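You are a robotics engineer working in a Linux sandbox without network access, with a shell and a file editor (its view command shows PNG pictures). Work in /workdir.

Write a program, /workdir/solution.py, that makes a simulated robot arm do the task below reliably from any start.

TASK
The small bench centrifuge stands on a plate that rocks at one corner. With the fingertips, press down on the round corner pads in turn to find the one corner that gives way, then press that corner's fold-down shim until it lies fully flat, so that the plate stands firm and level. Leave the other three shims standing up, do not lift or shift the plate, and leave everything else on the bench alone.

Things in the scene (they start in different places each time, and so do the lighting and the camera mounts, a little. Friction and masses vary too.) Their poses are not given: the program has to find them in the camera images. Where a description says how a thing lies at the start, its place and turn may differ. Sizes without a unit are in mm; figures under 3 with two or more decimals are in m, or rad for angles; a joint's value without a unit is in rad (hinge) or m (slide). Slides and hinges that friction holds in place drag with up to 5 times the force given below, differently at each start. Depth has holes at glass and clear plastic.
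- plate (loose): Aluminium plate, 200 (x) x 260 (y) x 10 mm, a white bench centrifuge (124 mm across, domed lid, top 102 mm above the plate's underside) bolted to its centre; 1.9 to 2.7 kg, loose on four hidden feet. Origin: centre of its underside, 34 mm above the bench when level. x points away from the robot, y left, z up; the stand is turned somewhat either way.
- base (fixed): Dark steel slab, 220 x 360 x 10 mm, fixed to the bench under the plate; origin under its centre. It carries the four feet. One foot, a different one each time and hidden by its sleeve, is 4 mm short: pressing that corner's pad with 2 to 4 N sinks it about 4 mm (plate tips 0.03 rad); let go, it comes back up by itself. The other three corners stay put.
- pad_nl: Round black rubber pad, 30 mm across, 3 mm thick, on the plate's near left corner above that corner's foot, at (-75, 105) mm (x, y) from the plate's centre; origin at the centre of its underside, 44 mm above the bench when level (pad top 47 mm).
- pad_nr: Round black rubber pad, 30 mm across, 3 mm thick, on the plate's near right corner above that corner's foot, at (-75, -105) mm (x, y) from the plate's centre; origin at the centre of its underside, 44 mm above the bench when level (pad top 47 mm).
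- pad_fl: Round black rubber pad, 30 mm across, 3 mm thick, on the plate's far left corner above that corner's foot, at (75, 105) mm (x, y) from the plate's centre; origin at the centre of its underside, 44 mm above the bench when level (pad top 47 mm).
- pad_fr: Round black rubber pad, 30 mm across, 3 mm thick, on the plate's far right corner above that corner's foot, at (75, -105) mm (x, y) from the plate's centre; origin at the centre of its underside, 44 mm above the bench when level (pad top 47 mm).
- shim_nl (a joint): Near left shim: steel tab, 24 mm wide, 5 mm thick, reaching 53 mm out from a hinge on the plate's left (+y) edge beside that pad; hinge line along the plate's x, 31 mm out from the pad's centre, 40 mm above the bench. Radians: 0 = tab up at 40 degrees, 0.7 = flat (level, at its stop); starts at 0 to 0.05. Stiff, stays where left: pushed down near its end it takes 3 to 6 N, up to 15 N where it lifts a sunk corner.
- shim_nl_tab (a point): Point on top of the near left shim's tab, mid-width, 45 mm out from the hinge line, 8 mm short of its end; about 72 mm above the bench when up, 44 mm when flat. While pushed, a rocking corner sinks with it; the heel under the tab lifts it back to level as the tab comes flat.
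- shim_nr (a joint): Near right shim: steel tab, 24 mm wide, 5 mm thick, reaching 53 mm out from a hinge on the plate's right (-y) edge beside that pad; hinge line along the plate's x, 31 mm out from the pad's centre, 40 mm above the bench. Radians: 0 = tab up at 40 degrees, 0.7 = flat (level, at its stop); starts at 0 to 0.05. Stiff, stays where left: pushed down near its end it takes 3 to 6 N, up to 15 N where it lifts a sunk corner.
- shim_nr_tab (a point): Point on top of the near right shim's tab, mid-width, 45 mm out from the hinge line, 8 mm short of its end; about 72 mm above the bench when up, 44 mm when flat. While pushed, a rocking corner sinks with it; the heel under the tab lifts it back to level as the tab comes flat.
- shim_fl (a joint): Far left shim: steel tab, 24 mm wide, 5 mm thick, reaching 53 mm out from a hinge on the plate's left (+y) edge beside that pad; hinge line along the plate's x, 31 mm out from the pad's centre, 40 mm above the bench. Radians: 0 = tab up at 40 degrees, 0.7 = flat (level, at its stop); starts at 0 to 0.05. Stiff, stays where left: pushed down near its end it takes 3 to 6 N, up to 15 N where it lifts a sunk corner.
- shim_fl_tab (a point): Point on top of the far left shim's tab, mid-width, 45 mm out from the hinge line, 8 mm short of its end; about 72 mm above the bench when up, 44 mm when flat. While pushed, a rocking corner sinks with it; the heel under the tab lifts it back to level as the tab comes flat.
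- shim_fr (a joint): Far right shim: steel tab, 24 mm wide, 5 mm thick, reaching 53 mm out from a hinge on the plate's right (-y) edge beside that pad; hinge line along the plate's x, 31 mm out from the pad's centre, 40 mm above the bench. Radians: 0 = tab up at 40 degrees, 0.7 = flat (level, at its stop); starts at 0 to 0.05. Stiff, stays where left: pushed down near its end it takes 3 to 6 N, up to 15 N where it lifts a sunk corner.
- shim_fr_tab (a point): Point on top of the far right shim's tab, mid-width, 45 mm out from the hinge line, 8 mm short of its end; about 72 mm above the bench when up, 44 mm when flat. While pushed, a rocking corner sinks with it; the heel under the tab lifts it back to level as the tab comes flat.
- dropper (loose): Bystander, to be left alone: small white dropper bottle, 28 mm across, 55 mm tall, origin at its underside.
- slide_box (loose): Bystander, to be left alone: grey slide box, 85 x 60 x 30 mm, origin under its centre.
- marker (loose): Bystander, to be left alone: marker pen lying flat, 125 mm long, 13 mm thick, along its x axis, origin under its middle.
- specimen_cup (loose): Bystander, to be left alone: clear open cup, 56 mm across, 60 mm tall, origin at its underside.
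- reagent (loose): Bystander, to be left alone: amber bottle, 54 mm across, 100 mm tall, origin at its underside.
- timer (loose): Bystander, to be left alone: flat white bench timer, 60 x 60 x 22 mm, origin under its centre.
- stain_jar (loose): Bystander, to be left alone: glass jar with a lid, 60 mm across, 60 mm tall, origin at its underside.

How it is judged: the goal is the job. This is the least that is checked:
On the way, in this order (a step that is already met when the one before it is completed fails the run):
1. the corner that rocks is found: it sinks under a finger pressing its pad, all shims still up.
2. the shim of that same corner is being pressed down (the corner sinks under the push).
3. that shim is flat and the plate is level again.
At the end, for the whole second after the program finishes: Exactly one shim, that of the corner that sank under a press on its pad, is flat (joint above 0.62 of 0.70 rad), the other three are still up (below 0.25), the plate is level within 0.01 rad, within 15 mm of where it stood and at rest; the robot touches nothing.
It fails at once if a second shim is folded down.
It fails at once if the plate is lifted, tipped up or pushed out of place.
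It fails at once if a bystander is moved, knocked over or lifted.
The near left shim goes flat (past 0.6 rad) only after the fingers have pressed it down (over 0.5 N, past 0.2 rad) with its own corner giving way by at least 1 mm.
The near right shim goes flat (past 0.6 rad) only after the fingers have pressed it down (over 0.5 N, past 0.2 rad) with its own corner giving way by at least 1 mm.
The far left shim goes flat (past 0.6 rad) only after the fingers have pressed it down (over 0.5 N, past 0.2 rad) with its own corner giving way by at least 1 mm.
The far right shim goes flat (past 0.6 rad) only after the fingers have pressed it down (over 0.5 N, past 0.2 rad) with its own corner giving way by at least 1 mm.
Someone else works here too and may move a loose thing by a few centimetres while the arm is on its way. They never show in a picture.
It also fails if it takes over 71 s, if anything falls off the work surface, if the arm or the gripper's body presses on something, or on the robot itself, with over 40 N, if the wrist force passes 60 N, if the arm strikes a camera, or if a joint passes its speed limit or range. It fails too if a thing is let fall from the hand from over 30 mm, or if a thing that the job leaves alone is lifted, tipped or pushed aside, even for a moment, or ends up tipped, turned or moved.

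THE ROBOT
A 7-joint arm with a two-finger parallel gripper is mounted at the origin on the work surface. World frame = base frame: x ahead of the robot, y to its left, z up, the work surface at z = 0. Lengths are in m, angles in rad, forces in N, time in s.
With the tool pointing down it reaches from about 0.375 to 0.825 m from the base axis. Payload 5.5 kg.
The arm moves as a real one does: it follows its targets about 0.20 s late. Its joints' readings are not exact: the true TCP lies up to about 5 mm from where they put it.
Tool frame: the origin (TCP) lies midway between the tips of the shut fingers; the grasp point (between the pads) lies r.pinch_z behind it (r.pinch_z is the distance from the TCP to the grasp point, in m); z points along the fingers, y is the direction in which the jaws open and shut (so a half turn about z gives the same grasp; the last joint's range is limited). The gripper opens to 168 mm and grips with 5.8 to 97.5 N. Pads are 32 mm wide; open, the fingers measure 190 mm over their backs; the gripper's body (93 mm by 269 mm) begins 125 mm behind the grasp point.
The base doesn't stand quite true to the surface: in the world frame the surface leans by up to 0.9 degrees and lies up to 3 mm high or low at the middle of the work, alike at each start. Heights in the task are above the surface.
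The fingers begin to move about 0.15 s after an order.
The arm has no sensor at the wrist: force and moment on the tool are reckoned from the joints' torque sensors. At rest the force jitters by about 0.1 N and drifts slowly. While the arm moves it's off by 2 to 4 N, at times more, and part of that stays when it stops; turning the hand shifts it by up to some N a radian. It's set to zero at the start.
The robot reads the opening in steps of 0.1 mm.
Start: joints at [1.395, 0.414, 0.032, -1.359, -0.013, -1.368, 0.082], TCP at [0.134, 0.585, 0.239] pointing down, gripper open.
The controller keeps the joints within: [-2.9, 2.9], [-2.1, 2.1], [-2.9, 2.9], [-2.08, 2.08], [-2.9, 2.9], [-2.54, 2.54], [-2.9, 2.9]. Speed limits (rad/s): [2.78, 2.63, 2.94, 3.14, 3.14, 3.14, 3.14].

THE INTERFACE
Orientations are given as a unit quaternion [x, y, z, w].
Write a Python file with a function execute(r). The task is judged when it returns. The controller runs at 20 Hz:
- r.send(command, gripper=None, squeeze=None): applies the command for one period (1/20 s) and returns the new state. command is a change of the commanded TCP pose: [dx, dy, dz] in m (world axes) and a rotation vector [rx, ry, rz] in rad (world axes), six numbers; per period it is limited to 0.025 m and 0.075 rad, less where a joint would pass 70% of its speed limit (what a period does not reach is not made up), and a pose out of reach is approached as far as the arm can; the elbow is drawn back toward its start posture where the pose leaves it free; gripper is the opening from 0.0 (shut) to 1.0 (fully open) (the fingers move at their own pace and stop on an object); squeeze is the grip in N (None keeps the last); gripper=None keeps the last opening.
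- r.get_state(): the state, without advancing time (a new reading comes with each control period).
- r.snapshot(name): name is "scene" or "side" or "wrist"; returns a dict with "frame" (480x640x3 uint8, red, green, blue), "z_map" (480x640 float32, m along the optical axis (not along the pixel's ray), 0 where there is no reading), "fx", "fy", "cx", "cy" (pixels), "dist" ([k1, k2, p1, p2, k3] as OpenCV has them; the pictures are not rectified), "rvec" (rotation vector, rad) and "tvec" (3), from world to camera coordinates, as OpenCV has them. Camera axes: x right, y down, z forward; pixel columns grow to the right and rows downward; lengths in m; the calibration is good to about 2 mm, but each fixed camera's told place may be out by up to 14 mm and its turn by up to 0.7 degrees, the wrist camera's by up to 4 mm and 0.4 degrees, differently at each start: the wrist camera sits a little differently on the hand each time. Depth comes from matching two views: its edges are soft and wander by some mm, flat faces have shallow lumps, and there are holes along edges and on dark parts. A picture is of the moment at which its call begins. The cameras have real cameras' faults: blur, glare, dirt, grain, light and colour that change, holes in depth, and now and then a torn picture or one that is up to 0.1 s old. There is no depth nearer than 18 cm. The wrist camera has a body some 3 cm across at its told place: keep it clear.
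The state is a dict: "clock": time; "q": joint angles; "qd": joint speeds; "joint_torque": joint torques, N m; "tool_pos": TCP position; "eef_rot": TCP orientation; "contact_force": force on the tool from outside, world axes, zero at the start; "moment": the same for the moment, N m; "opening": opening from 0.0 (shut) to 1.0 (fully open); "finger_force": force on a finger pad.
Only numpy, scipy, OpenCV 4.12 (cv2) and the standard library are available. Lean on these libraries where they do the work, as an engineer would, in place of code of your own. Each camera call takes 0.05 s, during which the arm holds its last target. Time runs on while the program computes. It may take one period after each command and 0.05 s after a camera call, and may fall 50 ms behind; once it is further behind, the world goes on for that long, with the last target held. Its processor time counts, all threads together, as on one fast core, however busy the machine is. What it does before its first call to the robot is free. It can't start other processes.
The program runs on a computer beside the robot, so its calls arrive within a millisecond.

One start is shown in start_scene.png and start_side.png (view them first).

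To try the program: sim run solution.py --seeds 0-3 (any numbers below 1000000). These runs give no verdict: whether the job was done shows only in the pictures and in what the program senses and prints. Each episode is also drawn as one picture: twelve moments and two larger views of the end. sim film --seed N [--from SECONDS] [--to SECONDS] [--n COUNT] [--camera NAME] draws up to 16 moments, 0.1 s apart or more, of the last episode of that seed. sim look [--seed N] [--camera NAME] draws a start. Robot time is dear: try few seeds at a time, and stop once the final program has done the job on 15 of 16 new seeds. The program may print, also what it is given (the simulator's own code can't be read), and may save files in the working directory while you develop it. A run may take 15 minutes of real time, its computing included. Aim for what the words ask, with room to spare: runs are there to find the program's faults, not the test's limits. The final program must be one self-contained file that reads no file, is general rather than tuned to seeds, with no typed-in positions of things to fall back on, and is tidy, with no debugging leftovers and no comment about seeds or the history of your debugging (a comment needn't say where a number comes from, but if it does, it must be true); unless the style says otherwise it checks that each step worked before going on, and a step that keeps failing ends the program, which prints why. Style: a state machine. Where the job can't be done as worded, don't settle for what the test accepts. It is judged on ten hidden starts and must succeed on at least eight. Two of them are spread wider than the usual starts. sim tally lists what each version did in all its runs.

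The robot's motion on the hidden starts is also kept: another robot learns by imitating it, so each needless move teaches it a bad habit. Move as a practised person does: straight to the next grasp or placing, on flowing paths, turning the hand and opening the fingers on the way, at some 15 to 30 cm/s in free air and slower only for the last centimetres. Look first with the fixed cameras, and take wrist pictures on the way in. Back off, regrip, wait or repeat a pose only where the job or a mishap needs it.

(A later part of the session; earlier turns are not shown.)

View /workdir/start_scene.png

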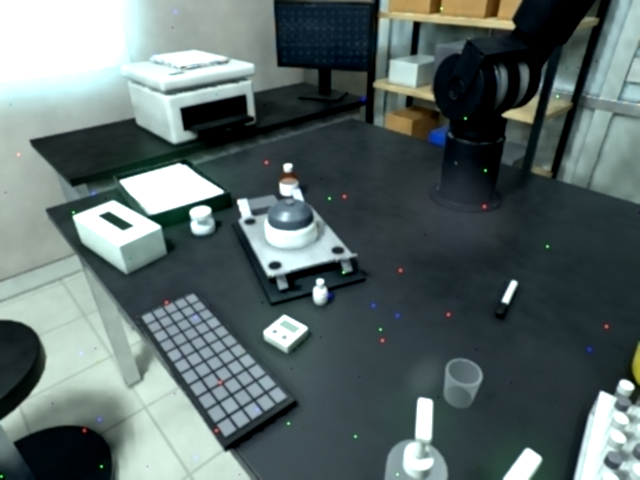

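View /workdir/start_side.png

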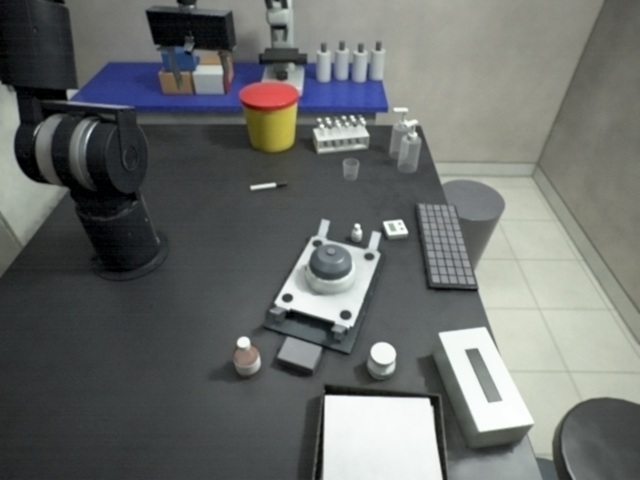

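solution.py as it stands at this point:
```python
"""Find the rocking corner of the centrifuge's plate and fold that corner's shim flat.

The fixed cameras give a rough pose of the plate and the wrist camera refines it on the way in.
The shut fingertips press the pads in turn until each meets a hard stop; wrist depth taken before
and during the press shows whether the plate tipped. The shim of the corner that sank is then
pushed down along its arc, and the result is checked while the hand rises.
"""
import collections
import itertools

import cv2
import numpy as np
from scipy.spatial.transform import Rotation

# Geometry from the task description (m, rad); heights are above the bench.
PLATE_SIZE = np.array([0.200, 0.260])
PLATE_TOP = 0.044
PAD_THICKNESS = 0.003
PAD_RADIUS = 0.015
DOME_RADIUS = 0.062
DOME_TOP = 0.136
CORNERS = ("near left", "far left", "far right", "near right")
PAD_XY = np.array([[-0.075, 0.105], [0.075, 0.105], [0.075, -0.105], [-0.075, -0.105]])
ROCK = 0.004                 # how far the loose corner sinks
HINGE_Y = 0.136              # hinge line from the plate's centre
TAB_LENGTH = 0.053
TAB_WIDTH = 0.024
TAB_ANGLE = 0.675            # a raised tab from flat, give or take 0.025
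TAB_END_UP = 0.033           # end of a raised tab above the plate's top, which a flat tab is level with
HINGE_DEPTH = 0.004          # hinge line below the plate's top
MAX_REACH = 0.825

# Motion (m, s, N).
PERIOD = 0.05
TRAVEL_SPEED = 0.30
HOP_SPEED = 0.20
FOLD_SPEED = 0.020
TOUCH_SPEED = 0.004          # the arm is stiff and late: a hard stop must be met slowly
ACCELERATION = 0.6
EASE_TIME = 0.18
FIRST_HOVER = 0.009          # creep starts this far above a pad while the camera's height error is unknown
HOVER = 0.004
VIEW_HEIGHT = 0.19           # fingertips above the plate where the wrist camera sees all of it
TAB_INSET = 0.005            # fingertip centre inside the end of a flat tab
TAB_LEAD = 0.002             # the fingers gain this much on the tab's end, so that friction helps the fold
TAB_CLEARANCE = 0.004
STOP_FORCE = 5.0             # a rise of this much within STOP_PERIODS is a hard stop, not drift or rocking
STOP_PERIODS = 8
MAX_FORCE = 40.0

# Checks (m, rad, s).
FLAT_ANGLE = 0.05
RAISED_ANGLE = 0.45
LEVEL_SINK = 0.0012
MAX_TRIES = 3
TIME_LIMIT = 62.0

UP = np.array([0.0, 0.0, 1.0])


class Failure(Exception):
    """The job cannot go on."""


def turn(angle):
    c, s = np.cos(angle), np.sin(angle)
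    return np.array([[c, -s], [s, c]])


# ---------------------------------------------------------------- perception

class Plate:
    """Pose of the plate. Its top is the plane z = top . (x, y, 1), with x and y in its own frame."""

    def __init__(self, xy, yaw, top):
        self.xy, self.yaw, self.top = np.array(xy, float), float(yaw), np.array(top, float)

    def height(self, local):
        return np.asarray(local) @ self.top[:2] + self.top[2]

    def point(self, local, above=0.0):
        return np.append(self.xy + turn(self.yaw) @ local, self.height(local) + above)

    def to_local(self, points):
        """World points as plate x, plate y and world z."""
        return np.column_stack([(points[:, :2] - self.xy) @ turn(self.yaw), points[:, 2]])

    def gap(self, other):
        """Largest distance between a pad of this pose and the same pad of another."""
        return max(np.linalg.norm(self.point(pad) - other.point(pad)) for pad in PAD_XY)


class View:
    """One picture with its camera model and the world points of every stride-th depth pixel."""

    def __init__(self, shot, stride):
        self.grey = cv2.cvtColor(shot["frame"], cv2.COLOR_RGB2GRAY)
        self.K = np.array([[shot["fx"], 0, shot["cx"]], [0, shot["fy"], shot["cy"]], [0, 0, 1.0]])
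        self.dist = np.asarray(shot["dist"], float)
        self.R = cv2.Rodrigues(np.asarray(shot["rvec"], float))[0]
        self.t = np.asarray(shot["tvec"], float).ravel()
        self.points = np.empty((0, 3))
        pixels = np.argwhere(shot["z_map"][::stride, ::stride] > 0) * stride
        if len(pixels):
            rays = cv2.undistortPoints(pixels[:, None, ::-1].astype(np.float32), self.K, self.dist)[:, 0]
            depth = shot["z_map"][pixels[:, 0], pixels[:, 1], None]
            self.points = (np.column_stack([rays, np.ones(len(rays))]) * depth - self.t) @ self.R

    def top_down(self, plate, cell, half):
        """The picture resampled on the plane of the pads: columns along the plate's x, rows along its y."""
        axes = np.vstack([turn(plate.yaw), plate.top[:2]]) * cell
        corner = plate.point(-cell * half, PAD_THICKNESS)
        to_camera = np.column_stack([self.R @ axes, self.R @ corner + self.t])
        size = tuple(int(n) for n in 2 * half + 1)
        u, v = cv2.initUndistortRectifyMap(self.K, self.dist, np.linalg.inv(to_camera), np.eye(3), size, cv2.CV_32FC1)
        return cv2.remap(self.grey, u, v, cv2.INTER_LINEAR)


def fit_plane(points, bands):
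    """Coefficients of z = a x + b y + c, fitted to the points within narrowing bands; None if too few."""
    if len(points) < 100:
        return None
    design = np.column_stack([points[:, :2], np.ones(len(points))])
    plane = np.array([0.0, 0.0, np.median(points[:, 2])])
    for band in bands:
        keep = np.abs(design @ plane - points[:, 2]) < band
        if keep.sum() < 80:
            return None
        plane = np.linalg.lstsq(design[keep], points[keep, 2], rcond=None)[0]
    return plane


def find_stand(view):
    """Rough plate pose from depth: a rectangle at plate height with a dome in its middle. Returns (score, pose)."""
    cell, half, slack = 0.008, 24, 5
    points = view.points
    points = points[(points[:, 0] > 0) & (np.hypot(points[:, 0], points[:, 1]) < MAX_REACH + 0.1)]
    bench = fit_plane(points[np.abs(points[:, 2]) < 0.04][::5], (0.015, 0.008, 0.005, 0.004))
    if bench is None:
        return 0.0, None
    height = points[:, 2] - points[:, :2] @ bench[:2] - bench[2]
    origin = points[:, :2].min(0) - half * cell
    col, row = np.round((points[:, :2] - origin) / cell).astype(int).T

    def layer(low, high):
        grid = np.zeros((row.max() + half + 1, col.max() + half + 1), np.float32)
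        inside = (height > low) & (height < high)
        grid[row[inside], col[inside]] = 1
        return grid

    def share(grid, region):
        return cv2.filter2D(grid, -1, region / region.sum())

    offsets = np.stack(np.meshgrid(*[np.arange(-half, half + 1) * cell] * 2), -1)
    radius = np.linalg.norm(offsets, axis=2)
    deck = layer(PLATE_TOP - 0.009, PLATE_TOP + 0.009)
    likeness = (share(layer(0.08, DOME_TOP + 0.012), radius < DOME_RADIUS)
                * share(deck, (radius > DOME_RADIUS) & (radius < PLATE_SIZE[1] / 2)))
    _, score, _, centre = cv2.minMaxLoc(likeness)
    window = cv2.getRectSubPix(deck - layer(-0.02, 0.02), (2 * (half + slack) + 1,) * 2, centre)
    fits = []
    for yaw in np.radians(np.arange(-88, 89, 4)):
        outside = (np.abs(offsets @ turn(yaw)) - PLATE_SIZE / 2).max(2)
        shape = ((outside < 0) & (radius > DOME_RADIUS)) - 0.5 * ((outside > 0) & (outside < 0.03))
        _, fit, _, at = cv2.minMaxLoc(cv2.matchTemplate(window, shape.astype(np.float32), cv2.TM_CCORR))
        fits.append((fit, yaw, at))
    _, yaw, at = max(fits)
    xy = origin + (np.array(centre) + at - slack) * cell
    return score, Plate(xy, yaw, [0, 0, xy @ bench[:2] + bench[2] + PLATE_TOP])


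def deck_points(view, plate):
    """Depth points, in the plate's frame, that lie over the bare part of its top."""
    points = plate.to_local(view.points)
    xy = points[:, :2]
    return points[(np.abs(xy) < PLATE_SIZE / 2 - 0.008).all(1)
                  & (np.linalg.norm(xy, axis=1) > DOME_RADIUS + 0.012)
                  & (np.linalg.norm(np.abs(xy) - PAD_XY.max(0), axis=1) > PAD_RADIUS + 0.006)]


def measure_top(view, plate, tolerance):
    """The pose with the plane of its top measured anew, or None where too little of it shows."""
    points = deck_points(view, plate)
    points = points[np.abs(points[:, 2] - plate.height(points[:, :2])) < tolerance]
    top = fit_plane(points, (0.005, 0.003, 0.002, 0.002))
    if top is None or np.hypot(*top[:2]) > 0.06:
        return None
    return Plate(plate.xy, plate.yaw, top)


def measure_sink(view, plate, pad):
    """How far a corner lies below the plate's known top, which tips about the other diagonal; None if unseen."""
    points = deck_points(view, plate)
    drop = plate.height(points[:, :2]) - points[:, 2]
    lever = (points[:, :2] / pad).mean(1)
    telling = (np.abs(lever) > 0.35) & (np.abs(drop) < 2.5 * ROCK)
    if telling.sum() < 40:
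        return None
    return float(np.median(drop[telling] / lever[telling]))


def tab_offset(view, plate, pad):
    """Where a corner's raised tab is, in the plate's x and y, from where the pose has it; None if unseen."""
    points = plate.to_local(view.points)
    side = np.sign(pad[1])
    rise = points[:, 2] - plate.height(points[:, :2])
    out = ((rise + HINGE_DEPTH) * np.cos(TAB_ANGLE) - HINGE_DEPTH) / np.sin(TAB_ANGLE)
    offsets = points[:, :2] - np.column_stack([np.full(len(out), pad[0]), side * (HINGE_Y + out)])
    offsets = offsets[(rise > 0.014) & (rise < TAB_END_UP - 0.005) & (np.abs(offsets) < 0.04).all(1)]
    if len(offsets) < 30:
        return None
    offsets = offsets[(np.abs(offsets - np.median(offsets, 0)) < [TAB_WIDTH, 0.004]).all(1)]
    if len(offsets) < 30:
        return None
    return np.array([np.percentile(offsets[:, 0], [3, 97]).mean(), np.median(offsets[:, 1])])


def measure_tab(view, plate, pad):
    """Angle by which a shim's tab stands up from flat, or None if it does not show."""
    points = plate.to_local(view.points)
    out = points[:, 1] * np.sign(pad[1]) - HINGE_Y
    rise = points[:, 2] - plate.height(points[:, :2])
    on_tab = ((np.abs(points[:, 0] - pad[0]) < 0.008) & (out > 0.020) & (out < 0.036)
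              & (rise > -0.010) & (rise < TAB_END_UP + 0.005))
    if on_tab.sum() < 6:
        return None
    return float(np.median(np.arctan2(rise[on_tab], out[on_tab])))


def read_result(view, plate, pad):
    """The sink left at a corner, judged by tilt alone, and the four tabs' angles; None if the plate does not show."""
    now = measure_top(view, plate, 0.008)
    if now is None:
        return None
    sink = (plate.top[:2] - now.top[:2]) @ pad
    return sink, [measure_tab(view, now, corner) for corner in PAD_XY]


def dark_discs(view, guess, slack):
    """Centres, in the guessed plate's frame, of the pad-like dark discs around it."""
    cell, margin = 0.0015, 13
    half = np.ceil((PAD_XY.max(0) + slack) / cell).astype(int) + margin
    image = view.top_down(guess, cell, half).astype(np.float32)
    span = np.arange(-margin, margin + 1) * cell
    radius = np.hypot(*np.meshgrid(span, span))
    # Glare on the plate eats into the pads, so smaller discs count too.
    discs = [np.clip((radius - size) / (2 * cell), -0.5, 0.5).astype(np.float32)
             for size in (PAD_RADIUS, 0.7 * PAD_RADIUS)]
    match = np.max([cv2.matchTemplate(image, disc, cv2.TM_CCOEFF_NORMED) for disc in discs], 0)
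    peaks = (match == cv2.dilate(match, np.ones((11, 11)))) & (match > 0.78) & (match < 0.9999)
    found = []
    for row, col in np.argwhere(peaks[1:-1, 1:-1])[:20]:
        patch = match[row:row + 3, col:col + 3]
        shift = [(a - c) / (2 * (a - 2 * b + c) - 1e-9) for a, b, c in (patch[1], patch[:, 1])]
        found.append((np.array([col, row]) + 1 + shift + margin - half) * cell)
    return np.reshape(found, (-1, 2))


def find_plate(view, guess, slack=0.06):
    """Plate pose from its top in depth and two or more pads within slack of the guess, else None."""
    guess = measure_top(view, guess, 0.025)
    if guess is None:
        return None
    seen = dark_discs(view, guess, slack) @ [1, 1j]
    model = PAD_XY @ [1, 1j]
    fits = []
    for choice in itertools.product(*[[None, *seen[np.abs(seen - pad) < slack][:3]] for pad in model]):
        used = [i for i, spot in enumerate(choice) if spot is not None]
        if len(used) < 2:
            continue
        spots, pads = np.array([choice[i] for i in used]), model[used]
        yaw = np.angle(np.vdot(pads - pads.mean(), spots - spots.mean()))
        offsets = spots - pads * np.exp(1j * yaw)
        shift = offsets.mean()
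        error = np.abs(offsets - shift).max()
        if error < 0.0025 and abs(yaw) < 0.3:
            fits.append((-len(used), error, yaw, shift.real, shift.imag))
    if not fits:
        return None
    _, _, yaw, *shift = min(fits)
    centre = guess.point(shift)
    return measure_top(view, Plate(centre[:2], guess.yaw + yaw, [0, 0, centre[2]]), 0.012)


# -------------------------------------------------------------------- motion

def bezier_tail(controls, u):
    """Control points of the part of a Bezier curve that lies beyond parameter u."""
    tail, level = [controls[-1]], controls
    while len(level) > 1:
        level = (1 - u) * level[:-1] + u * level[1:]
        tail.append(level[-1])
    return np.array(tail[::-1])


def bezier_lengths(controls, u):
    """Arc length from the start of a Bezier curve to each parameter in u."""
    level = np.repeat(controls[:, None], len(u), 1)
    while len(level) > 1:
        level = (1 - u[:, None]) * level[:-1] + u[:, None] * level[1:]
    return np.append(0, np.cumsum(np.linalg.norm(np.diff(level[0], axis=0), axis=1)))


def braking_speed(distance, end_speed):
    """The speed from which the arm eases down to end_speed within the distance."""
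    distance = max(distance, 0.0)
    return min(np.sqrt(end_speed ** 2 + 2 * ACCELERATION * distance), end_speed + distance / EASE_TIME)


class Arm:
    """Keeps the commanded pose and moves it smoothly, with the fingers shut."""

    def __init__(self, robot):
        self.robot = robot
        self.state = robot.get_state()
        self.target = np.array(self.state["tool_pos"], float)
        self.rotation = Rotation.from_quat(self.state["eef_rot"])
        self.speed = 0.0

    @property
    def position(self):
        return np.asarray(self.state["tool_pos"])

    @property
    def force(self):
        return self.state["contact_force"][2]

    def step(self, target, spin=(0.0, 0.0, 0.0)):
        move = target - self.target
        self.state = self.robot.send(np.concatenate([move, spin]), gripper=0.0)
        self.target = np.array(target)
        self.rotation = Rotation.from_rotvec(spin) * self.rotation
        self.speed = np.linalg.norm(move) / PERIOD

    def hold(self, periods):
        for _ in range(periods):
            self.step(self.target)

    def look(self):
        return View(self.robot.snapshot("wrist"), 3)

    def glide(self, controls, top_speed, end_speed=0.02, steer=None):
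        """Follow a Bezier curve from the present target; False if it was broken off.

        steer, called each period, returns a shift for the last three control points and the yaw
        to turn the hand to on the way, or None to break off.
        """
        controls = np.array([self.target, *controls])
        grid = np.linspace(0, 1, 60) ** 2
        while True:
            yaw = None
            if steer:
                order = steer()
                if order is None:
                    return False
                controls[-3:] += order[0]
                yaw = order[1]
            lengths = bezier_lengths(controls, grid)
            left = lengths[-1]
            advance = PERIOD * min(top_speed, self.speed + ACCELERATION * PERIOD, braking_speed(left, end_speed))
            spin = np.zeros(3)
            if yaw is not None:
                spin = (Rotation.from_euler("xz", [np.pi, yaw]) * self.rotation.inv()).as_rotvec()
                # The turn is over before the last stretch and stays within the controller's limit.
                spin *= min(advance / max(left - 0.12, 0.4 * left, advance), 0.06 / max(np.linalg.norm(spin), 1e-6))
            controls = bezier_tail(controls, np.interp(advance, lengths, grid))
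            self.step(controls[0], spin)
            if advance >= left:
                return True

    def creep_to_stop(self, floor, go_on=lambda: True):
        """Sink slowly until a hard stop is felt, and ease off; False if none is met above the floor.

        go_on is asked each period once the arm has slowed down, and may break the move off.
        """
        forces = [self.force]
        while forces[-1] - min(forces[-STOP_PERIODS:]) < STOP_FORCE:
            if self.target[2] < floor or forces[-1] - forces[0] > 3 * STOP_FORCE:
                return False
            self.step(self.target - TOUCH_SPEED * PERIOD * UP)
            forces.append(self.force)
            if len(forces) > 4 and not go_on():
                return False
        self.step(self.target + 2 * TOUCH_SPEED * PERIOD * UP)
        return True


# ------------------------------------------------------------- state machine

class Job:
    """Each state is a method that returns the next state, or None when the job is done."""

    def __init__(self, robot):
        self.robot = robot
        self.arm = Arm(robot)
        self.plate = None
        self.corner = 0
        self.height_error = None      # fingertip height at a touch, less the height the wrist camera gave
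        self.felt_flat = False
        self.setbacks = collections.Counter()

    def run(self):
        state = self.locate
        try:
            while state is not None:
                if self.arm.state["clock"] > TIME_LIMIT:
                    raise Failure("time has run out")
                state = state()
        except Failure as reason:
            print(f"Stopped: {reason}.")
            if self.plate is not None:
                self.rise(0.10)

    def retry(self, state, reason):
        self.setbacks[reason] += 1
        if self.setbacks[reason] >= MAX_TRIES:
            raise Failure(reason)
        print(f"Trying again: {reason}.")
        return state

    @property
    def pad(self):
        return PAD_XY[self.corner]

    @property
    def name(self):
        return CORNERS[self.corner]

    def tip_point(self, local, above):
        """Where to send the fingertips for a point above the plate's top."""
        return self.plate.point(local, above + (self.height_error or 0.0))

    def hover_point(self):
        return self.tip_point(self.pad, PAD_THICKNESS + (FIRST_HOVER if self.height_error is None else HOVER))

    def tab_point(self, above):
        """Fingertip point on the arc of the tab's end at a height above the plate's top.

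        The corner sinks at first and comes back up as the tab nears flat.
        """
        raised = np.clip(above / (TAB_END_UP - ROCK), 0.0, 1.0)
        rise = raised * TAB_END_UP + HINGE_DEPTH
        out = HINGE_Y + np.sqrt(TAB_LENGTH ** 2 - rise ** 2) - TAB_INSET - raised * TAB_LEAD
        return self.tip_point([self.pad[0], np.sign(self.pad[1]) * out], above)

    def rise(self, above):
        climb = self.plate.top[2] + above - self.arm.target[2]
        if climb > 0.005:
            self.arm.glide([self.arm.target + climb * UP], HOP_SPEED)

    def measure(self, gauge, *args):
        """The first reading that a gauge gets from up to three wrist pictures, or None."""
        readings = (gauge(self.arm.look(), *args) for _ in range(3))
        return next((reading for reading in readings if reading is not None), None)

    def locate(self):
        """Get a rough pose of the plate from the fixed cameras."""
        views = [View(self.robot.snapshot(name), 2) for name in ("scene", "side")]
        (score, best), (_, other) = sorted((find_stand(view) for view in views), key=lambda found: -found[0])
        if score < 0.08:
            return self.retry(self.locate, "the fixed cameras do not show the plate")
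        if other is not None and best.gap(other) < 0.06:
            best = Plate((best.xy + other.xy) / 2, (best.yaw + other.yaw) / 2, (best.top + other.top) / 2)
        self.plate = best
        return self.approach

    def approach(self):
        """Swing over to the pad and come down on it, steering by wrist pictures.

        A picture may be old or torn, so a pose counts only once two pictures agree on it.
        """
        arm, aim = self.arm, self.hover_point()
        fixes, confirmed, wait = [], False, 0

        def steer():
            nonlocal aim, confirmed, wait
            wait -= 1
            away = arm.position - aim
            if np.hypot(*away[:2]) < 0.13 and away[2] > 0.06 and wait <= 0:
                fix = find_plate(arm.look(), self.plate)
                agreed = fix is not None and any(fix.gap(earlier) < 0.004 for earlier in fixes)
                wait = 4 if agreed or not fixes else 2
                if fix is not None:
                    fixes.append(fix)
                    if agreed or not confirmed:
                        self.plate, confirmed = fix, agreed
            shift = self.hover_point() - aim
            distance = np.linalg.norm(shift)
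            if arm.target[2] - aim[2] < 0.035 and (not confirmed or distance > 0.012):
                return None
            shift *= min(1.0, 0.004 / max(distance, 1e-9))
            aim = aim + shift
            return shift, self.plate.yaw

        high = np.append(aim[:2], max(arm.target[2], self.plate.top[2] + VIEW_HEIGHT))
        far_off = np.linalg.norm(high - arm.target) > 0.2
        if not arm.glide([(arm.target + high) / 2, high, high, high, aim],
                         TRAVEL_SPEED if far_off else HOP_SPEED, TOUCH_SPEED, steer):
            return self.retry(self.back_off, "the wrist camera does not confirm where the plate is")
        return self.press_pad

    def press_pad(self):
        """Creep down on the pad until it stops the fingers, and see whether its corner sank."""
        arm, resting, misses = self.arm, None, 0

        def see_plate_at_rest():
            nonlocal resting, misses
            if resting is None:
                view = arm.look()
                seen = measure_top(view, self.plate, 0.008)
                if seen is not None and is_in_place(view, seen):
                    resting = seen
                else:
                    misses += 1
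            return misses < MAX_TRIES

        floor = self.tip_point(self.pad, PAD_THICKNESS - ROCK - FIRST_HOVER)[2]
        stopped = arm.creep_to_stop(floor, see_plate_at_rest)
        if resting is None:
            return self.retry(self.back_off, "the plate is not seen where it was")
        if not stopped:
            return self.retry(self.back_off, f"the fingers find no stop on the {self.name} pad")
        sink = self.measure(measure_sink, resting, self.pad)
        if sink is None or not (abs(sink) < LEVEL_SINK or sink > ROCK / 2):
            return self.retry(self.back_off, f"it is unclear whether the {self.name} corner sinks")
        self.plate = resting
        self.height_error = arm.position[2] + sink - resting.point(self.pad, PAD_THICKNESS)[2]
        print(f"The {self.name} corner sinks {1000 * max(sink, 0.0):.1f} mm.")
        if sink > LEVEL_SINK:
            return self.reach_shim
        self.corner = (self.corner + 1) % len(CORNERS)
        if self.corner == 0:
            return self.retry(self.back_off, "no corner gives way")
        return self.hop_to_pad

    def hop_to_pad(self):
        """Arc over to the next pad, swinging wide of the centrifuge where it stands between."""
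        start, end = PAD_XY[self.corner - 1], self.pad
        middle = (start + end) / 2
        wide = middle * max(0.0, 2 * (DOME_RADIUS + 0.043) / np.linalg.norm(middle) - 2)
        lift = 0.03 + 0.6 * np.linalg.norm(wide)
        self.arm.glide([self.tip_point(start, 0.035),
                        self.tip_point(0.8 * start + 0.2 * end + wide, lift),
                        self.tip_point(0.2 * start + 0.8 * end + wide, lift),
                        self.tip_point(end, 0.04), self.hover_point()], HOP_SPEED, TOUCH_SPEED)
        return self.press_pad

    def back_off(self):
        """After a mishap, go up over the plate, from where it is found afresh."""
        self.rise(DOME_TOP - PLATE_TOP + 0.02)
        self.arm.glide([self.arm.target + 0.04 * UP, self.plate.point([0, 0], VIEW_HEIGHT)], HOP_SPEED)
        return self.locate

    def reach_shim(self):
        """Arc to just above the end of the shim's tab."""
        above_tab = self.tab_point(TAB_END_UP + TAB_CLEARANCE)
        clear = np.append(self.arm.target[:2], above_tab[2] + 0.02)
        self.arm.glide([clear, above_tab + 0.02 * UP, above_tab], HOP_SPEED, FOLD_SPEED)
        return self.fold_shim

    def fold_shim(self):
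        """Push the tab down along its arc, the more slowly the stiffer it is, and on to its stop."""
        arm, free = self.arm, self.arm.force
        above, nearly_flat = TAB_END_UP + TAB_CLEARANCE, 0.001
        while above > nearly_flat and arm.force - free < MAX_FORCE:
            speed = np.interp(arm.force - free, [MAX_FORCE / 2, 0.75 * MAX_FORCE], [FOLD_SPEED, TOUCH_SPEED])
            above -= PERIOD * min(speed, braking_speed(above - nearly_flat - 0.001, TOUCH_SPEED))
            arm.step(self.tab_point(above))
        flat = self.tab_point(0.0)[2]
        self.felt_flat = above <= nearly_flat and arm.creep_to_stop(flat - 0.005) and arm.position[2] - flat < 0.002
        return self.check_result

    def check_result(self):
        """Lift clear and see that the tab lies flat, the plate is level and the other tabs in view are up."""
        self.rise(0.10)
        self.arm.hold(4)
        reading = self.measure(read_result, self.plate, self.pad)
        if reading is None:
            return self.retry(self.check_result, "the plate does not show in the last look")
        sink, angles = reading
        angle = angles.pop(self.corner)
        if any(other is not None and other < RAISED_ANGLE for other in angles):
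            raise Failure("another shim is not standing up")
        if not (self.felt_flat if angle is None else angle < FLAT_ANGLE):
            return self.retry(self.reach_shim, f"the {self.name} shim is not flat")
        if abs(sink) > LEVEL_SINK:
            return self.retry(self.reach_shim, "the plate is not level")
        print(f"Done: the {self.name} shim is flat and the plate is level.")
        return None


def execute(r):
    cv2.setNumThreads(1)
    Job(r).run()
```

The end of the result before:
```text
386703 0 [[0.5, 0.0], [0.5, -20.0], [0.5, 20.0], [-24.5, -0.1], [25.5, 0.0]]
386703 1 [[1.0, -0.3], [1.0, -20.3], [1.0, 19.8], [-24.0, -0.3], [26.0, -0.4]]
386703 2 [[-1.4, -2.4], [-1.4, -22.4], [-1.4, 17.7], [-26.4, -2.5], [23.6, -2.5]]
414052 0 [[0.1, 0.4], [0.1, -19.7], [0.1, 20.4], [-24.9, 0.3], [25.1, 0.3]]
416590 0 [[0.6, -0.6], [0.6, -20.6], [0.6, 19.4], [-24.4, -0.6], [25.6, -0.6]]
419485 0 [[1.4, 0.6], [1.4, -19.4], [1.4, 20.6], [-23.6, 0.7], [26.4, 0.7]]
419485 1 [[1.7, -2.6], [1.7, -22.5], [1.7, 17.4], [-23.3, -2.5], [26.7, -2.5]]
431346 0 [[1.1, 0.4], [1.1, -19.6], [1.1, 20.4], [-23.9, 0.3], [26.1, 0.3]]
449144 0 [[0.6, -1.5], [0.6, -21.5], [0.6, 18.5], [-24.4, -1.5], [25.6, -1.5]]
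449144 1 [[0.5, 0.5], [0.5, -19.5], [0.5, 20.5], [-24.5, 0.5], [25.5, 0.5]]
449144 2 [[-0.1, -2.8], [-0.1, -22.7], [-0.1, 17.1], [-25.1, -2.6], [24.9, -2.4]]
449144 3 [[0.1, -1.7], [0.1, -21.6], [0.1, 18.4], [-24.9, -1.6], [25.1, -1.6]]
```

```bash
cd /workdir; python3 - <<'E'
s=open('solution.py').read()
def rep(a,b):
    global s
    assert s.count(a)==1,a
    s=s.replace(a,b)
rep('''                view = arm.look()
                seen = measure_top(view, self.plate, 0.008)
                if seen is not None and is_in_place(view, seen):
                    resting = seen
                else:
                    misses += 1
''','''                resting = confirm_corner(arm.look(), self.plate, self.pad)
                misses += resting is None
''')
rep('''def measure_tab(''','''def confirm_corner(view, plate, pad):
    """The pose trimmed by a close look at one corner, or None if the plate is not where the pose has it."""
    plate = measure_top(view, plate, 0.008)
    offset = None if plate is None else tab_offset(view, plate, pad)
    if offset is None:
        return plate
    if np.linalg.norm(offset) > MAX_OFFSET:
        return None
    centre = plate.point(offset)
    return Plate(centre[:2], plate.yaw, [*plate.top[:2], centre[2]])


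def measure_tab(''')
rep("LEVEL_SINK = 0.0012\n","LEVEL_SINK = 0.0012\nMAX_OFFSET = 0.009\n")
open('solution.py','w').write(s)
E
(cat solution.py fault.py; echo BLIND=False) > f1.py; sim run f1.py --seeds 4; cat solution.py
```

```text
seed 4: ran (26.25 s)
  peaks (forces smoothed over 0.04 s; joint_speed as a share of its limit): {'wrist_N': 32.68, 'joint_speed': 0.2}
  printed:
    The near left corner sinks 0.0 mm.
    Trying again: the plate is not seen where it was.
    The far left corner sinks 0.0 mm.
    The far right corner sinks 3.8 mm.
    Trying again: the far right shim is not flat.
    Done: the far right shim is flat and the plate is level.
seed 4 drawn, picture: /workdir/pics/film_24_4.png
1 run
"""Find the rocking corner of the centrifuge's plate and fold that corner's shim flat.

The fixed cameras give a rough pose of the plate and the wrist camera refines it on the way in.
The shut fingertips press the pads in turn until each meets a hard stop; wrist depth taken before
and during the press shows whether the plate tipped. The shim of the corner that sank is then
pushed down along its arc, and the result is checked while the hand rises.
"""
import collections
import itertools

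import cv2
import numpy as np
from scipy.spatial.transform import Rotation

# Geometry from the task description (m, rad); heights are above the bench.
PLATE_SIZE = np.array([0.200, 0.260])
PLATE_TOP = 0.044
PAD_THICKNESS = 0.003
PAD_RADIUS = 0.015
DOME_RADIUS = 0.062
DOME_TOP = 0.136
CORNERS = ("near left", "far left", "far right", "near right")
PAD_XY = np.array([[-0.075, 0.105], [0.075, 0.105], [0.075, -0.105], [-0.075, -0.105]])
ROCK = 0.004                 # how far the loose corner sinks
HINGE_Y = 0.136              # hinge line from the plate's centre
TAB_LENGTH = 0.053
TAB_WIDTH = 0.024
TAB_ANGLE = 0.675            # a raised tab from flat, give or take 0.025
TAB_END_UP = 0.033           # end of a raised tab above the plate's top, which a flat tab is level with
HINGE_DEPTH = 0.004          # hinge line below the plate's top
MAX_REACH = 0.825

# Motion (m, s, N).
PERIOD = 0.05
TRAVEL_SPEED = 0.30
HOP_SPEED = 0.20
FOLD_SPEED = 0.020
TOUCH_SPEED = 0.004          # the arm is stiff and late: a hard stop must be met slowly
ACCELERATION = 0.6
EASE_TIME = 0.18
FIRST_HOVER = 0.009          # creep starts this far above a pad while the camera's height error is unknown
HOVER = 0.004
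VIEW_HEIGHT = 0.19           # fingertips above the plate where the wrist camera sees all of it
TAB_INSET = 0.005            # fingertip centre inside the end of a flat tab
TAB_LEAD = 0.002             # the fingers gain this much on the tab's end, so that friction helps the fold
TAB_CLEARANCE = 0.004
STOP_FORCE = 5.0             # a rise of this much within STOP_PERIODS is a hard stop, not drift or rocking
STOP_PERIODS = 8
MAX_FORCE = 40.0

# Checks (m, rad, s).
FLAT_ANGLE = 0.05
RAISED_ANGLE = 0.45
LEVEL_SINK = 0.0012
MAX_OFFSET = 0.009
MAX_TRIES = 3
TIME_LIMIT = 62.0

UP = np.array([0.0, 0.0, 1.0])


class Failure(Exception):
    """The job cannot go on."""


def turn(angle):
    c, s = np.cos(angle), np.sin(angle)
    return np.array([[c, -s], [s, c]])


# ---------------------------------------------------------------- perception

class Plate:
    """Pose of the plate. Its top is the plane z = top . (x, y, 1), with x and y in its own frame."""

    def __init__(self, xy, yaw, top):
        self.xy, self.yaw, self.top = np.array(xy, float), float(yaw), np.array(top, float)

    def height(self, local):
        return np.asarray(local) @ self.top[:2] + self.top[2]

    def point(self, local, above=0.0):
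        return np.append(self.xy + turn(self.yaw) @ local, self.height(local) + above)

    def to_local(self, points):
        """World points as plate x, plate y and world z."""
        return np.column_stack([(points[:, :2] - self.xy) @ turn(self.yaw), points[:, 2]])

    def gap(self, other):
        """Largest distance between a pad of this pose and the same pad of another."""
        return max(np.linalg.norm(self.point(pad) - other.point(pad)) for pad in PAD_XY)


class View:
    """One picture with its camera model and the world points of every stride-th depth pixel."""

    def __init__(self, shot, stride):
        self.grey = cv2.cvtColor(shot["frame"], cv2.COLOR_RGB2GRAY)
        self.K = np.array([[shot["fx"], 0, shot["cx"]], [0, shot["fy"], shot["cy"]], [0, 0, 1.0]])
        self.dist = np.asarray(shot["dist"], float)
        self.R = cv2.Rodrigues(np.asarray(shot["rvec"], float))[0]
        self.t = np.asarray(shot["tvec"], float).ravel()
        self.points = np.empty((0, 3))
        pixels = np.argwhere(shot["z_map"][::stride, ::stride] > 0) * stride
        if len(pixels):
            rays = cv2.undistortPoints(pixels[:, None, ::-1].astype(np.float32), self.K, self.dist)[:, 0]
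            depth = shot["z_map"][pixels[:, 0], pixels[:, 1], None]
            self.points = (np.column_stack([rays, np.ones(len(rays))]) * depth - self.t) @ self.R

    def top_down(self, plate, cell, half):
        """The picture resampled on the plane of the pads: columns along the plate's x, rows along its y."""
        axes = np.vstack([turn(plate.yaw), plate.top[:2]]) * cell
        corner = plate.point(-cell * half, PAD_THICKNESS)
        to_camera = np.column_stack([self.R @ axes, self.R @ corner + self.t])
        size = tuple(int(n) for n in 2 * half + 1)
        u, v = cv2.initUndistortRectifyMap(self.K, self.dist, np.linalg.inv(to_camera), np.eye(3), size, cv2.CV_32FC1)
        return cv2.remap(self.grey, u, v, cv2.INTER_LINEAR)


def fit_plane(points, bands):
    """Coefficients of z = a x + b y + c, fitted to the points within narrowing bands; None if too few."""
    if len(points) < 100:
        return None
    design = np.column_stack([points[:, :2], np.ones(len(points))])
    plane = np.array([0.0, 0.0, np.median(points[:, 2])])
    for band in bands:
        keep = np.abs(design @ plane - points[:, 2]) < band
        if keep.sum() < 80:
            return None
        plane = np.linalg.lstsq(design[keep], points[keep, 2], rcond=None)[0]
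    return plane


def find_stand(view):
    """Rough plate pose from depth: a rectangle at plate height with a dome in its middle. Returns (score, pose)."""
    cell, half, slack = 0.008, 24, 5
    points = view.points
    points = points[(points[:, 0] > 0) & (np.hypot(points[:, 0], points[:, 1]) < MAX_REACH + 0.1)]
    bench = fit_plane(points[np.abs(points[:, 2]) < 0.04][::5], (0.015, 0.008, 0.005, 0.004))
    if bench is None:
        return 0.0, None
    height = points[:, 2] - points[:, :2] @ bench[:2] - bench[2]
    origin = points[:, :2].min(0) - half * cell
    col, row = np.round((points[:, :2] - origin) / cell).astype(int).T

    def layer(low, high):
        grid = np.zeros((row.max() + half + 1, col.max() + half + 1), np.float32)
        inside = (height > low) & (height < high)
        grid[row[inside], col[inside]] = 1
        return grid

    def share(grid, region):
        return cv2.filter2D(grid, -1, region / region.sum())

    offsets = np.stack(np.meshgrid(*[np.arange(-half, half + 1) * cell] * 2), -1)
    radius = np.linalg.norm(offsets, axis=2)
    deck = layer(PLATE_TOP - 0.009, PLATE_TOP + 0.009)
    likeness = (share(layer(0.08, DOME_TOP + 0.012), radius < DOME_RADIUS)
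                * share(deck, (radius > DOME_RADIUS) & (radius < PLATE_SIZE[1] / 2)))
    _, score, _, centre = cv2.minMaxLoc(likeness)
    window = cv2.getRectSubPix(deck - layer(-0.02, 0.02), (2 * (half + slack) + 1,) * 2, centre)
    fits = []
    for yaw in np.radians(np.arange(-88, 89, 4)):
        outside = (np.abs(offsets @ turn(yaw)) - PLATE_SIZE / 2).max(2)
        shape = ((outside < 0) & (radius > DOME_RADIUS)) - 0.5 * ((outside > 0) & (outside < 0.03))
        _, fit, _, at = cv2.minMaxLoc(cv2.matchTemplate(window, shape.astype(np.float32), cv2.TM_CCORR))
        fits.append((fit, yaw, at))
    _, yaw, at = max(fits)
    xy = origin + (np.array(centre) + at - slack) * cell
    return score, Plate(xy, yaw, [0, 0, xy @ bench[:2] + bench[2] + PLATE_TOP])


def deck_points(view, plate):
    """Depth points, in the plate's frame, that lie over the bare part of its top."""
    points = plate.to_local(view.points)
    xy = points[:, :2]
    return points[(np.abs(xy) < PLATE_SIZE / 2 - 0.008).all(1)
                  & (np.linalg.norm(xy, axis=1) > DOME_RADIUS + 0.012)
                  & (np.linalg.norm(np.abs(xy) - PAD_XY.max(0), axis=1) > PAD_RADIUS + 0.006)]


def measure_top(view, plate, tolerance):
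    """The pose with the plane of its top measured anew, or None where too little of it shows."""
    points = deck_points(view, plate)
    points = points[np.abs(points[:, 2] - plate.height(points[:, :2])) < tolerance]
    top = fit_plane(points, (0.005, 0.003, 0.002, 0.002))
    if top is None or np.hypot(*top[:2]) > 0.06:
        return None
    return Plate(plate.xy, plate.yaw, top)


def measure_sink(view, plate, pad):
    """How far a corner lies below the plate's known top, which tips about the other diagonal; None if unseen."""
    points = deck_points(view, plate)
    drop = plate.height(points[:, :2]) - points[:, 2]
    lever = (points[:, :2] / pad).mean(1)
    telling = (np.abs(lever) > 0.35) & (np.abs(drop) < 2.5 * ROCK)
    if telling.sum() < 40:
        return None
    return float(np.median(drop[telling] / lever[telling]))


def tab_offset(view, plate, pad):
    """Where a corner's raised tab is, in the plate's x and y, from where the pose has it; None if unseen."""
    points = plate.to_local(view.points)
    side = np.sign(pad[1])
    rise = points[:, 2] - plate.height(points[:, :2])
    out = ((rise + HINGE_DEPTH) * np.cos(TAB_ANGLE) - HINGE_DEPTH) / np.sin(TAB_ANGLE)
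    offsets = points[:, :2] - np.column_stack([np.full(len(out), pad[0]), side * (HINGE_Y + out)])
    offsets = offsets[(rise > 0.014) & (rise < TAB_END_UP - 0.005) & (np.abs(offsets) < 0.04).all(1)]
    if len(offsets) < 30:
        return None
    offsets = offsets[(np.abs(offsets - np.median(offsets, 0)) < [TAB_WIDTH, 0.004]).all(1)]
    if len(offsets) < 30:
        return None
    return np.array([np.percentile(offsets[:, 0], [3, 97]).mean(), np.median(offsets[:, 1])])


def confirm_corner(view, plate, pad):
    """The pose trimmed by a close look at one corner, or None if the plate is not where the pose has it."""
    plate = measure_top(view, plate, 0.008)
    offset = None if plate is None else tab_offset(view, plate, pad)
    if offset is None:
        return plate
    if np.linalg.norm(offset) > MAX_OFFSET:
        return None
    centre = plate.point(offset)
    return Plate(centre[:2], plate.yaw, [*plate.top[:2], centre[2]])


def measure_tab(view, plate, pad):
    """Angle by which a shim's tab stands up from flat, or None if it does not show."""
    points = plate.to_local(view.points)
    out = points[:, 1] * np.sign(pad[1]) - HINGE_Y
    rise = points[:, 2] - plate.height(points[:, :2])
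    on_tab = ((np.abs(points[:, 0] - pad[0]) < 0.008) & (out > 0.020) & (out < 0.036)
              & (rise > -0.010) & (rise < TAB_END_UP + 0.005))
    if on_tab.sum() < 6:
        return None
    return float(np.median(np.arctan2(rise[on_tab], out[on_tab])))


def read_result(view, plate, pad):
    """The sink left at a corner, judged by tilt alone, and the four tabs' angles; None if the plate does not show."""
    now = measure_top(view, plate, 0.008)
    if now is None:
        return None
    sink = (plate.top[:2] - now.top[:2]) @ pad
    return sink, [measure_tab(view, now, corner) for corner in PAD_XY]


def dark_discs(view, guess, slack):
    """Centres, in the guessed plate's frame, of the pad-like dark discs around it."""
    cell, margin = 0.0015, 13
    half = np.ceil((PAD_XY.max(0) + slack) / cell).astype(int) + margin
    image = view.top_down(guess, cell, half).astype(np.float32)
    span = np.arange(-margin, margin + 1) * cell
    radius = np.hypot(*np.meshgrid(span, span))
    # Glare on the plate eats into the pads, so smaller discs count too.
    discs = [np.clip((radius - size) / (2 * cell), -0.5, 0.5).astype(np.float32)
             for size in (PAD_RADIUS, 0.7 * PAD_RADIUS)]
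    match = np.max([cv2.matchTemplate(image, disc, cv2.TM_CCOEFF_NORMED) for disc in discs], 0)
    peaks = (match == cv2.dilate(match, np.ones((11, 11)))) & (match > 0.78) & (match < 0.9999)
    found = []
    for row, col in np.argwhere(peaks[1:-1, 1:-1])[:20]:
        patch = match[row:row + 3, col:col + 3]
        shift = [(a - c) / (2 * (a - 2 * b + c) - 1e-9) for a, b, c in (patch[1], patch[:, 1])]
        found.append((np.array([col, row]) + 1 + shift + margin - half) * cell)
    return np.reshape(found, (-1, 2))


def find_plate(view, guess, slack=0.06):
    """Plate pose from its top in depth and two or more pads within slack of the guess, else None."""
    guess = measure_top(view, guess, 0.025)
    if guess is None:
        return None
    seen = dark_discs(view, guess, slack) @ [1, 1j]
    model = PAD_XY @ [1, 1j]
    fits = []
    for choice in itertools.product(*[[None, *seen[np.abs(seen - pad) < slack][:3]] for pad in model]):
        used = [i for i, spot in enumerate(choice) if spot is not None]
        if len(used) < 2:
            continue
        spots, pads = np.array([choice[i] for i in used]), model[used]
        yaw = np.angle(np.vdot(pads - pads.mean(), spots - spots.mean()))
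        offsets = spots - pads * np.exp(1j * yaw)
        shift = offsets.mean()
        error = np.abs(offsets - shift).max()
        if error < 0.0025 and abs(yaw) < 0.3:
            fits.append((-len(used), error, yaw, shift.real, shift.imag))
    if not fits:
        return None
    _, _, yaw, *shift = min(fits)
    centre = guess.point(shift)
    return measure_top(view, Plate(centre[:2], guess.yaw + yaw, [0, 0, centre[2]]), 0.012)


# -------------------------------------------------------------------- motion

def bezier_tail(controls, u):
    """Control points of the part of a Bezier curve that lies beyond parameter u."""
    tail, level = [controls[-1]], controls
    while len(level) > 1:
        level = (1 - u) * level[:-1] + u * level[1:]
        tail.append(level[-1])
    return np.array(tail[::-1])


def bezier_lengths(controls, u):
    """Arc length from the start of a Bezier curve to each parameter in u."""
    level = np.repeat(controls[:, None], len(u), 1)
    while len(level) > 1:
        level = (1 - u[:, None]) * level[:-1] + u[:, None] * level[1:]
    return np.append(0, np.cumsum(np.linalg.norm(np.diff(level[0], axis=0), axis=1)))


def braking_speed(distance, end_speed):
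    """The speed from which the arm eases down to end_speed within the distance."""
    distance = max(distance, 0.0)
    return min(np.sqrt(end_speed ** 2 + 2 * ACCELERATION * distance), end_speed + distance / EASE_TIME)


class Arm:
    """Keeps the commanded pose and moves it smoothly, with the fingers shut."""

    def __init__(self, robot):
        self.robot = robot
        self.state = robot.get_state()
        self.target = np.array(self.state["tool_pos"], float)
        self.rotation = Rotation.from_quat(self.state["eef_rot"])
        self.speed = 0.0

    @property
    def position(self):
        return np.asarray(self.state["tool_pos"])

    @property
    def force(self):
        return self.state["contact_force"][2]

    def step(self, target, spin=(0.0, 0.0, 0.0)):
        move = target - self.target
        self.state = self.robot.send(np.concatenate([move, spin]), gripper=0.0)
        self.target = np.array(target)
        self.rotation = Rotation.from_rotvec(spin) * self.rotation
        self.speed = np.linalg.norm(move) / PERIOD

    def hold(self, periods):
        for _ in range(periods):
            self.step(self.target)

    def look(self):
        return View(self.robot.snapshot("wrist"), 3)

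    def glide(self, controls, top_speed, end_speed=0.02, steer=None):
        """Follow a Bezier curve from the present target; False if it was broken off.

        steer, called each period, returns a shift for the last three control points and the yaw
        to turn the hand to on the way, or None to break off.
        """
        controls = np.array([self.target, *controls])
        grid = np.linspace(0, 1, 60) ** 2
        while True:
            yaw = None
            if steer:
                order = steer()
                if order is None:
                    return False
                controls[-3:] += order[0]
                yaw = order[1]
            lengths = bezier_lengths(controls, grid)
            left = lengths[-1]
            advance = PERIOD * min(top_speed, self.speed + ACCELERATION * PERIOD, braking_speed(left, end_speed))
            spin = np.zeros(3)
            if yaw is not None:
                spin = (Rotation.from_euler("xz", [np.pi, yaw]) * self.rotation.inv()).as_rotvec()
                # The turn is over before the last stretch and stays within the controller's limit.
                spin *= min(advance / max(left - 0.12, 0.4 * left, advance), 0.06 / max(np.linalg.norm(spin), 1e-6))
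            controls = bezier_tail(controls, np.interp(advance, lengths, grid))
            self.step(controls[0], spin)
            if advance >= left:
                return True

    def creep_to_stop(self, floor, go_on=lambda: True):
        """Sink slowly until a hard stop is felt, and ease off; False if none is met above the floor.

        go_on is asked each period once the arm has slowed down, and may break the move off.
        """
        forces = [self.force]
        while forces[-1] - min(forces[-STOP_PERIODS:]) < STOP_FORCE:
            if self.target[2] < floor or forces[-1] - forces[0] > 3 * STOP_FORCE:
                return False
            self.step(self.target - TOUCH_SPEED * PERIOD * UP)
            forces.append(self.force)
            if len(forces) > 4 and not go_on():
                return False
        self.step(self.target + 2 * TOUCH_SPEED * PERIOD * UP)
        return True


# ------------------------------------------------------------- state machine

class Job:
    """Each state is a method that returns the next state, or None when the job is done."""

    def __init__(self, robot):
        self.robot = robot
        self.arm = Arm(robot)
        self.plate = None
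        self.corner = 0
        self.height_error = None      # fingertip height at a touch, less the height the wrist camera gave
        self.felt_flat = False
        self.setbacks = collections.Counter()

    def run(self):
        state = self.locate
        try:
            while state is not None:
                if self.arm.state["clock"] > TIME_LIMIT:
                    raise Failure("time has run out")
                state = state()
        except Failure as reason:
            print(f"Stopped: {reason}.")
            if self.plate is not None:
                self.rise(0.10)

    def retry(self, state, reason):
        self.setbacks[reason] += 1
        if self.setbacks[reason] >= MAX_TRIES:
            raise Failure(reason)
        print(f"Trying again: {reason}.")
        return state

    @property
    def pad(self):
        return PAD_XY[self.corner]

    @property
    def name(self):
        return CORNERS[self.corner]

    def tip_point(self, local, above):
        """Where to send the fingertips for a point above the plate's top."""
        return self.plate.point(local, above + (self.height_error or 0.0))

    def hover_point(self):
        return self.tip_point(self.pad, PAD_THICKNESS + (FIRST_HOVER if self.height_error is None else HOVER))

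    def tab_point(self, above):
        """Fingertip point on the arc of the tab's end at a height above the plate's top.

        The corner sinks at first and comes back up as the tab nears flat.
        """
        raised = np.clip(above / (TAB_END_UP - ROCK), 0.0, 1.0)
        rise = raised * TAB_END_UP + HINGE_DEPTH
        out = HINGE_Y + np.sqrt(TAB_LENGTH ** 2 - rise ** 2) - TAB_INSET - raised * TAB_LEAD
        return self.tip_point([self.pad[0], np.sign(self.pad[1]) * out], above)

    def rise(self, above):
        climb = self.plate.top[2] + above - self.arm.target[2]
        if climb > 0.005:
            self.arm.glide([self.arm.target + climb * UP], HOP_SPEED)

    def measure(self, gauge, *args):
        """The first reading that a gauge gets from up to three wrist pictures, or None."""
        readings = (gauge(self.arm.look(), *args) for _ in range(3))
        return next((reading for reading in readings if reading is not None), None)

    def locate(self):
        """Get a rough pose of the plate from the fixed cameras."""
        views = [View(self.robot.snapshot(name), 2) for name in ("scene", "side")]
        (score, best), (_, other) = sorted((find_stand(view) for view in views), key=lambda found: -found[0])
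        if score < 0.08:
            return self.retry(self.locate, "the fixed cameras do not show the plate")
        if other is not None and best.gap(other) < 0.06:
            best = Plate((best.xy + other.xy) / 2, (best.yaw + other.yaw) / 2, (best.top + other.top) / 2)
        self.plate = best
        return self.approach

    def approach(self):
        """Swing over to the pad and come down on it, steering by wrist pictures.

        A picture may be old or torn, so a pose counts only once two pictures agree on it.
        """
        arm, aim = self.arm, self.hover_point()
        fixes, confirmed, wait = [], False, 0

        def steer():
            nonlocal aim, confirmed, wait
            wait -= 1
            away = arm.position - aim
            if np.hypot(*away[:2]) < 0.13 and away[2] > 0.06 and wait <= 0:
                fix = find_plate(arm.look(), self.plate)
                agreed = fix is not None and any(fix.gap(earlier) < 0.004 for earlier in fixes)
                wait = 4 if agreed or not fixes else 2
                if fix is not None:
                    fixes.append(fix)
                    if agreed or not confirmed:
                        self.plate, confirmed = fix, agreed
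            shift = self.hover_point() - aim
            distance = np.linalg.norm(shift)
            if arm.target[2] - aim[2] < 0.035 and (not confirmed or distance > 0.012):
                return None
            shift *= min(1.0, 0.004 / max(distance, 1e-9))
            aim = aim + shift
            return shift, self.plate.yaw

        high = np.append(aim[:2], max(arm.target[2], self.plate.top[2] + VIEW_HEIGHT))
        far_off = np.linalg.norm(high - arm.target) > 0.2
        if not arm.glide([(arm.target + high) / 2, high, high, high, aim],
                         TRAVEL_SPEED if far_off else HOP_SPEED, TOUCH_SPEED, steer):
            return self.retry(self.back_off, "the wrist camera does not confirm where the plate is")
        return self.press_pad

    def press_pad(self):
        """Creep down on the pad until it stops the fingers, and see whether its corner sank."""
        arm, resting, misses = self.arm, None, 0

        def see_plate_at_rest():
            nonlocal resting, misses
            if resting is None:
                resting = confirm_corner(arm.look(), self.plate, self.pad)
                misses += resting is None
            return misses < MAX_TRIES

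        floor = self.tip_point(self.pad, PAD_THICKNESS - ROCK - FIRST_HOVER)[2]
        stopped = arm.creep_to_stop(floor, see_plate_at_rest)
        if resting is None:
            return self.retry(self.back_off, "the plate is not seen where it was")
        if not stopped:
            return self.retry(self.back_off, f"the fingers find no stop on the {self.name} pad")
        sink = self.measure(measure_sink, resting, self.pad)
        if sink is None or not (abs(sink) < LEVEL_SINK or sink > ROCK / 2):
            return self.retry(self.back_off, f"it is unclear whether the {self.name} corner sinks")
        self.plate = resting
        self.height_error = arm.position[2] + sink - resting.point(self.pad, PAD_THICKNESS)[2]
        print(f"The {self.name} corner sinks {1000 * max(sink, 0.0):.1f} mm.")
        if sink > LEVEL_SINK:
            return self.reach_shim
        self.corner = (self.corner + 1) % len(CORNERS)
        if self.corner == 0:
            return self.retry(self.back_off, "no corner gives way")
        return self.hop_to_pad

    def hop_to_pad(self):
        """Arc over to the next pad, swinging wide of the centrifuge where it stands between."""
        start, end = PAD_XY[self.corner - 1], self.pad
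        middle = (start + end) / 2
        wide = middle * max(0.0, 2 * (DOME_RADIUS + 0.043) / np.linalg.norm(middle) - 2)
        lift = 0.03 + 0.6 * np.linalg.norm(wide)
        self.arm.glide([self.tip_point(start, 0.035),
                        self.tip_point(0.8 * start + 0.2 * end + wide, lift),
                        self.tip_point(0.2 * start + 0.8 * end + wide, lift),
                        self.tip_point(end, 0.04), self.hover_point()], HOP_SPEED, TOUCH_SPEED)
        return self.press_pad

    def back_off(self):
        """After a mishap, go up over the plate, from where it is found afresh."""
        self.rise(DOME_TOP - PLATE_TOP + 0.02)
        self.arm.glide([self.arm.target + 0.04 * UP, self.plate.point([0, 0], VIEW_HEIGHT)], HOP_SPEED)
        return self.locate

    def reach_shim(self):
        """Arc to just above the end of the shim's tab."""
        above_tab = self.tab_point(TAB_END_UP + TAB_CLEARANCE)
        clear = np.append(self.arm.target[:2], above_tab[2] + 0.02)
        self.arm.glide([clear, above_tab + 0.02 * UP, above_tab], HOP_SPEED, FOLD_SPEED)
        return self.fold_shim

    def fold_shim(self):
        """Push the tab down along its arc, the more slowly the stiffer it is, and on to its stop."""
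        arm, free = self.arm, self.arm.force
        above, nearly_flat = TAB_END_UP + TAB_CLEARANCE, 0.001
        while above > nearly_flat and arm.force - free < MAX_FORCE:
            speed = np.interp(arm.force - free, [MAX_FORCE / 2, 0.75 * MAX_FORCE], [FOLD_SPEED, TOUCH_SPEED])
            above -= PERIOD * min(speed, braking_speed(above - nearly_flat - 0.001, TOUCH_SPEED))
            arm.step(self.tab_point(above))
        flat = self.tab_point(0.0)[2]
        self.felt_flat = above <= nearly_flat and arm.creep_to_stop(flat - 0.005) and arm.position[2] - flat < 0.002
        return self.check_result

    def check_result(self):
        """Lift clear and see that the tab lies flat, the plate is level and the other tabs in view are up."""
        self.rise(0.10)
        self.arm.hold(4)
        reading = self.measure(read_result, self.plate, self.pad)
        if reading is None:
            return self.retry(self.check_result, "the plate does not show in the last look")
        sink, angles = reading
        angle = angles.pop(self.corner)
        if any(other is not None and other < RAISED_ANGLE for other in angles):
            raise Failure("another shim is not standing up")
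        if not (self.felt_flat if angle is None else angle < FLAT_ANGLE):
            return self.retry(self.reach_shim, f"the {self.name} shim is not flat")
        if abs(sink) > LEVEL_SINK:
            return self.retry(self.reach_shim, "the plate is not level")
        print(f"Done: the {self.name} shim is flat and the plate is level.")
        return None


def execute(r):
    cv2.setNumThreads(1)
    Job(r).run()
```

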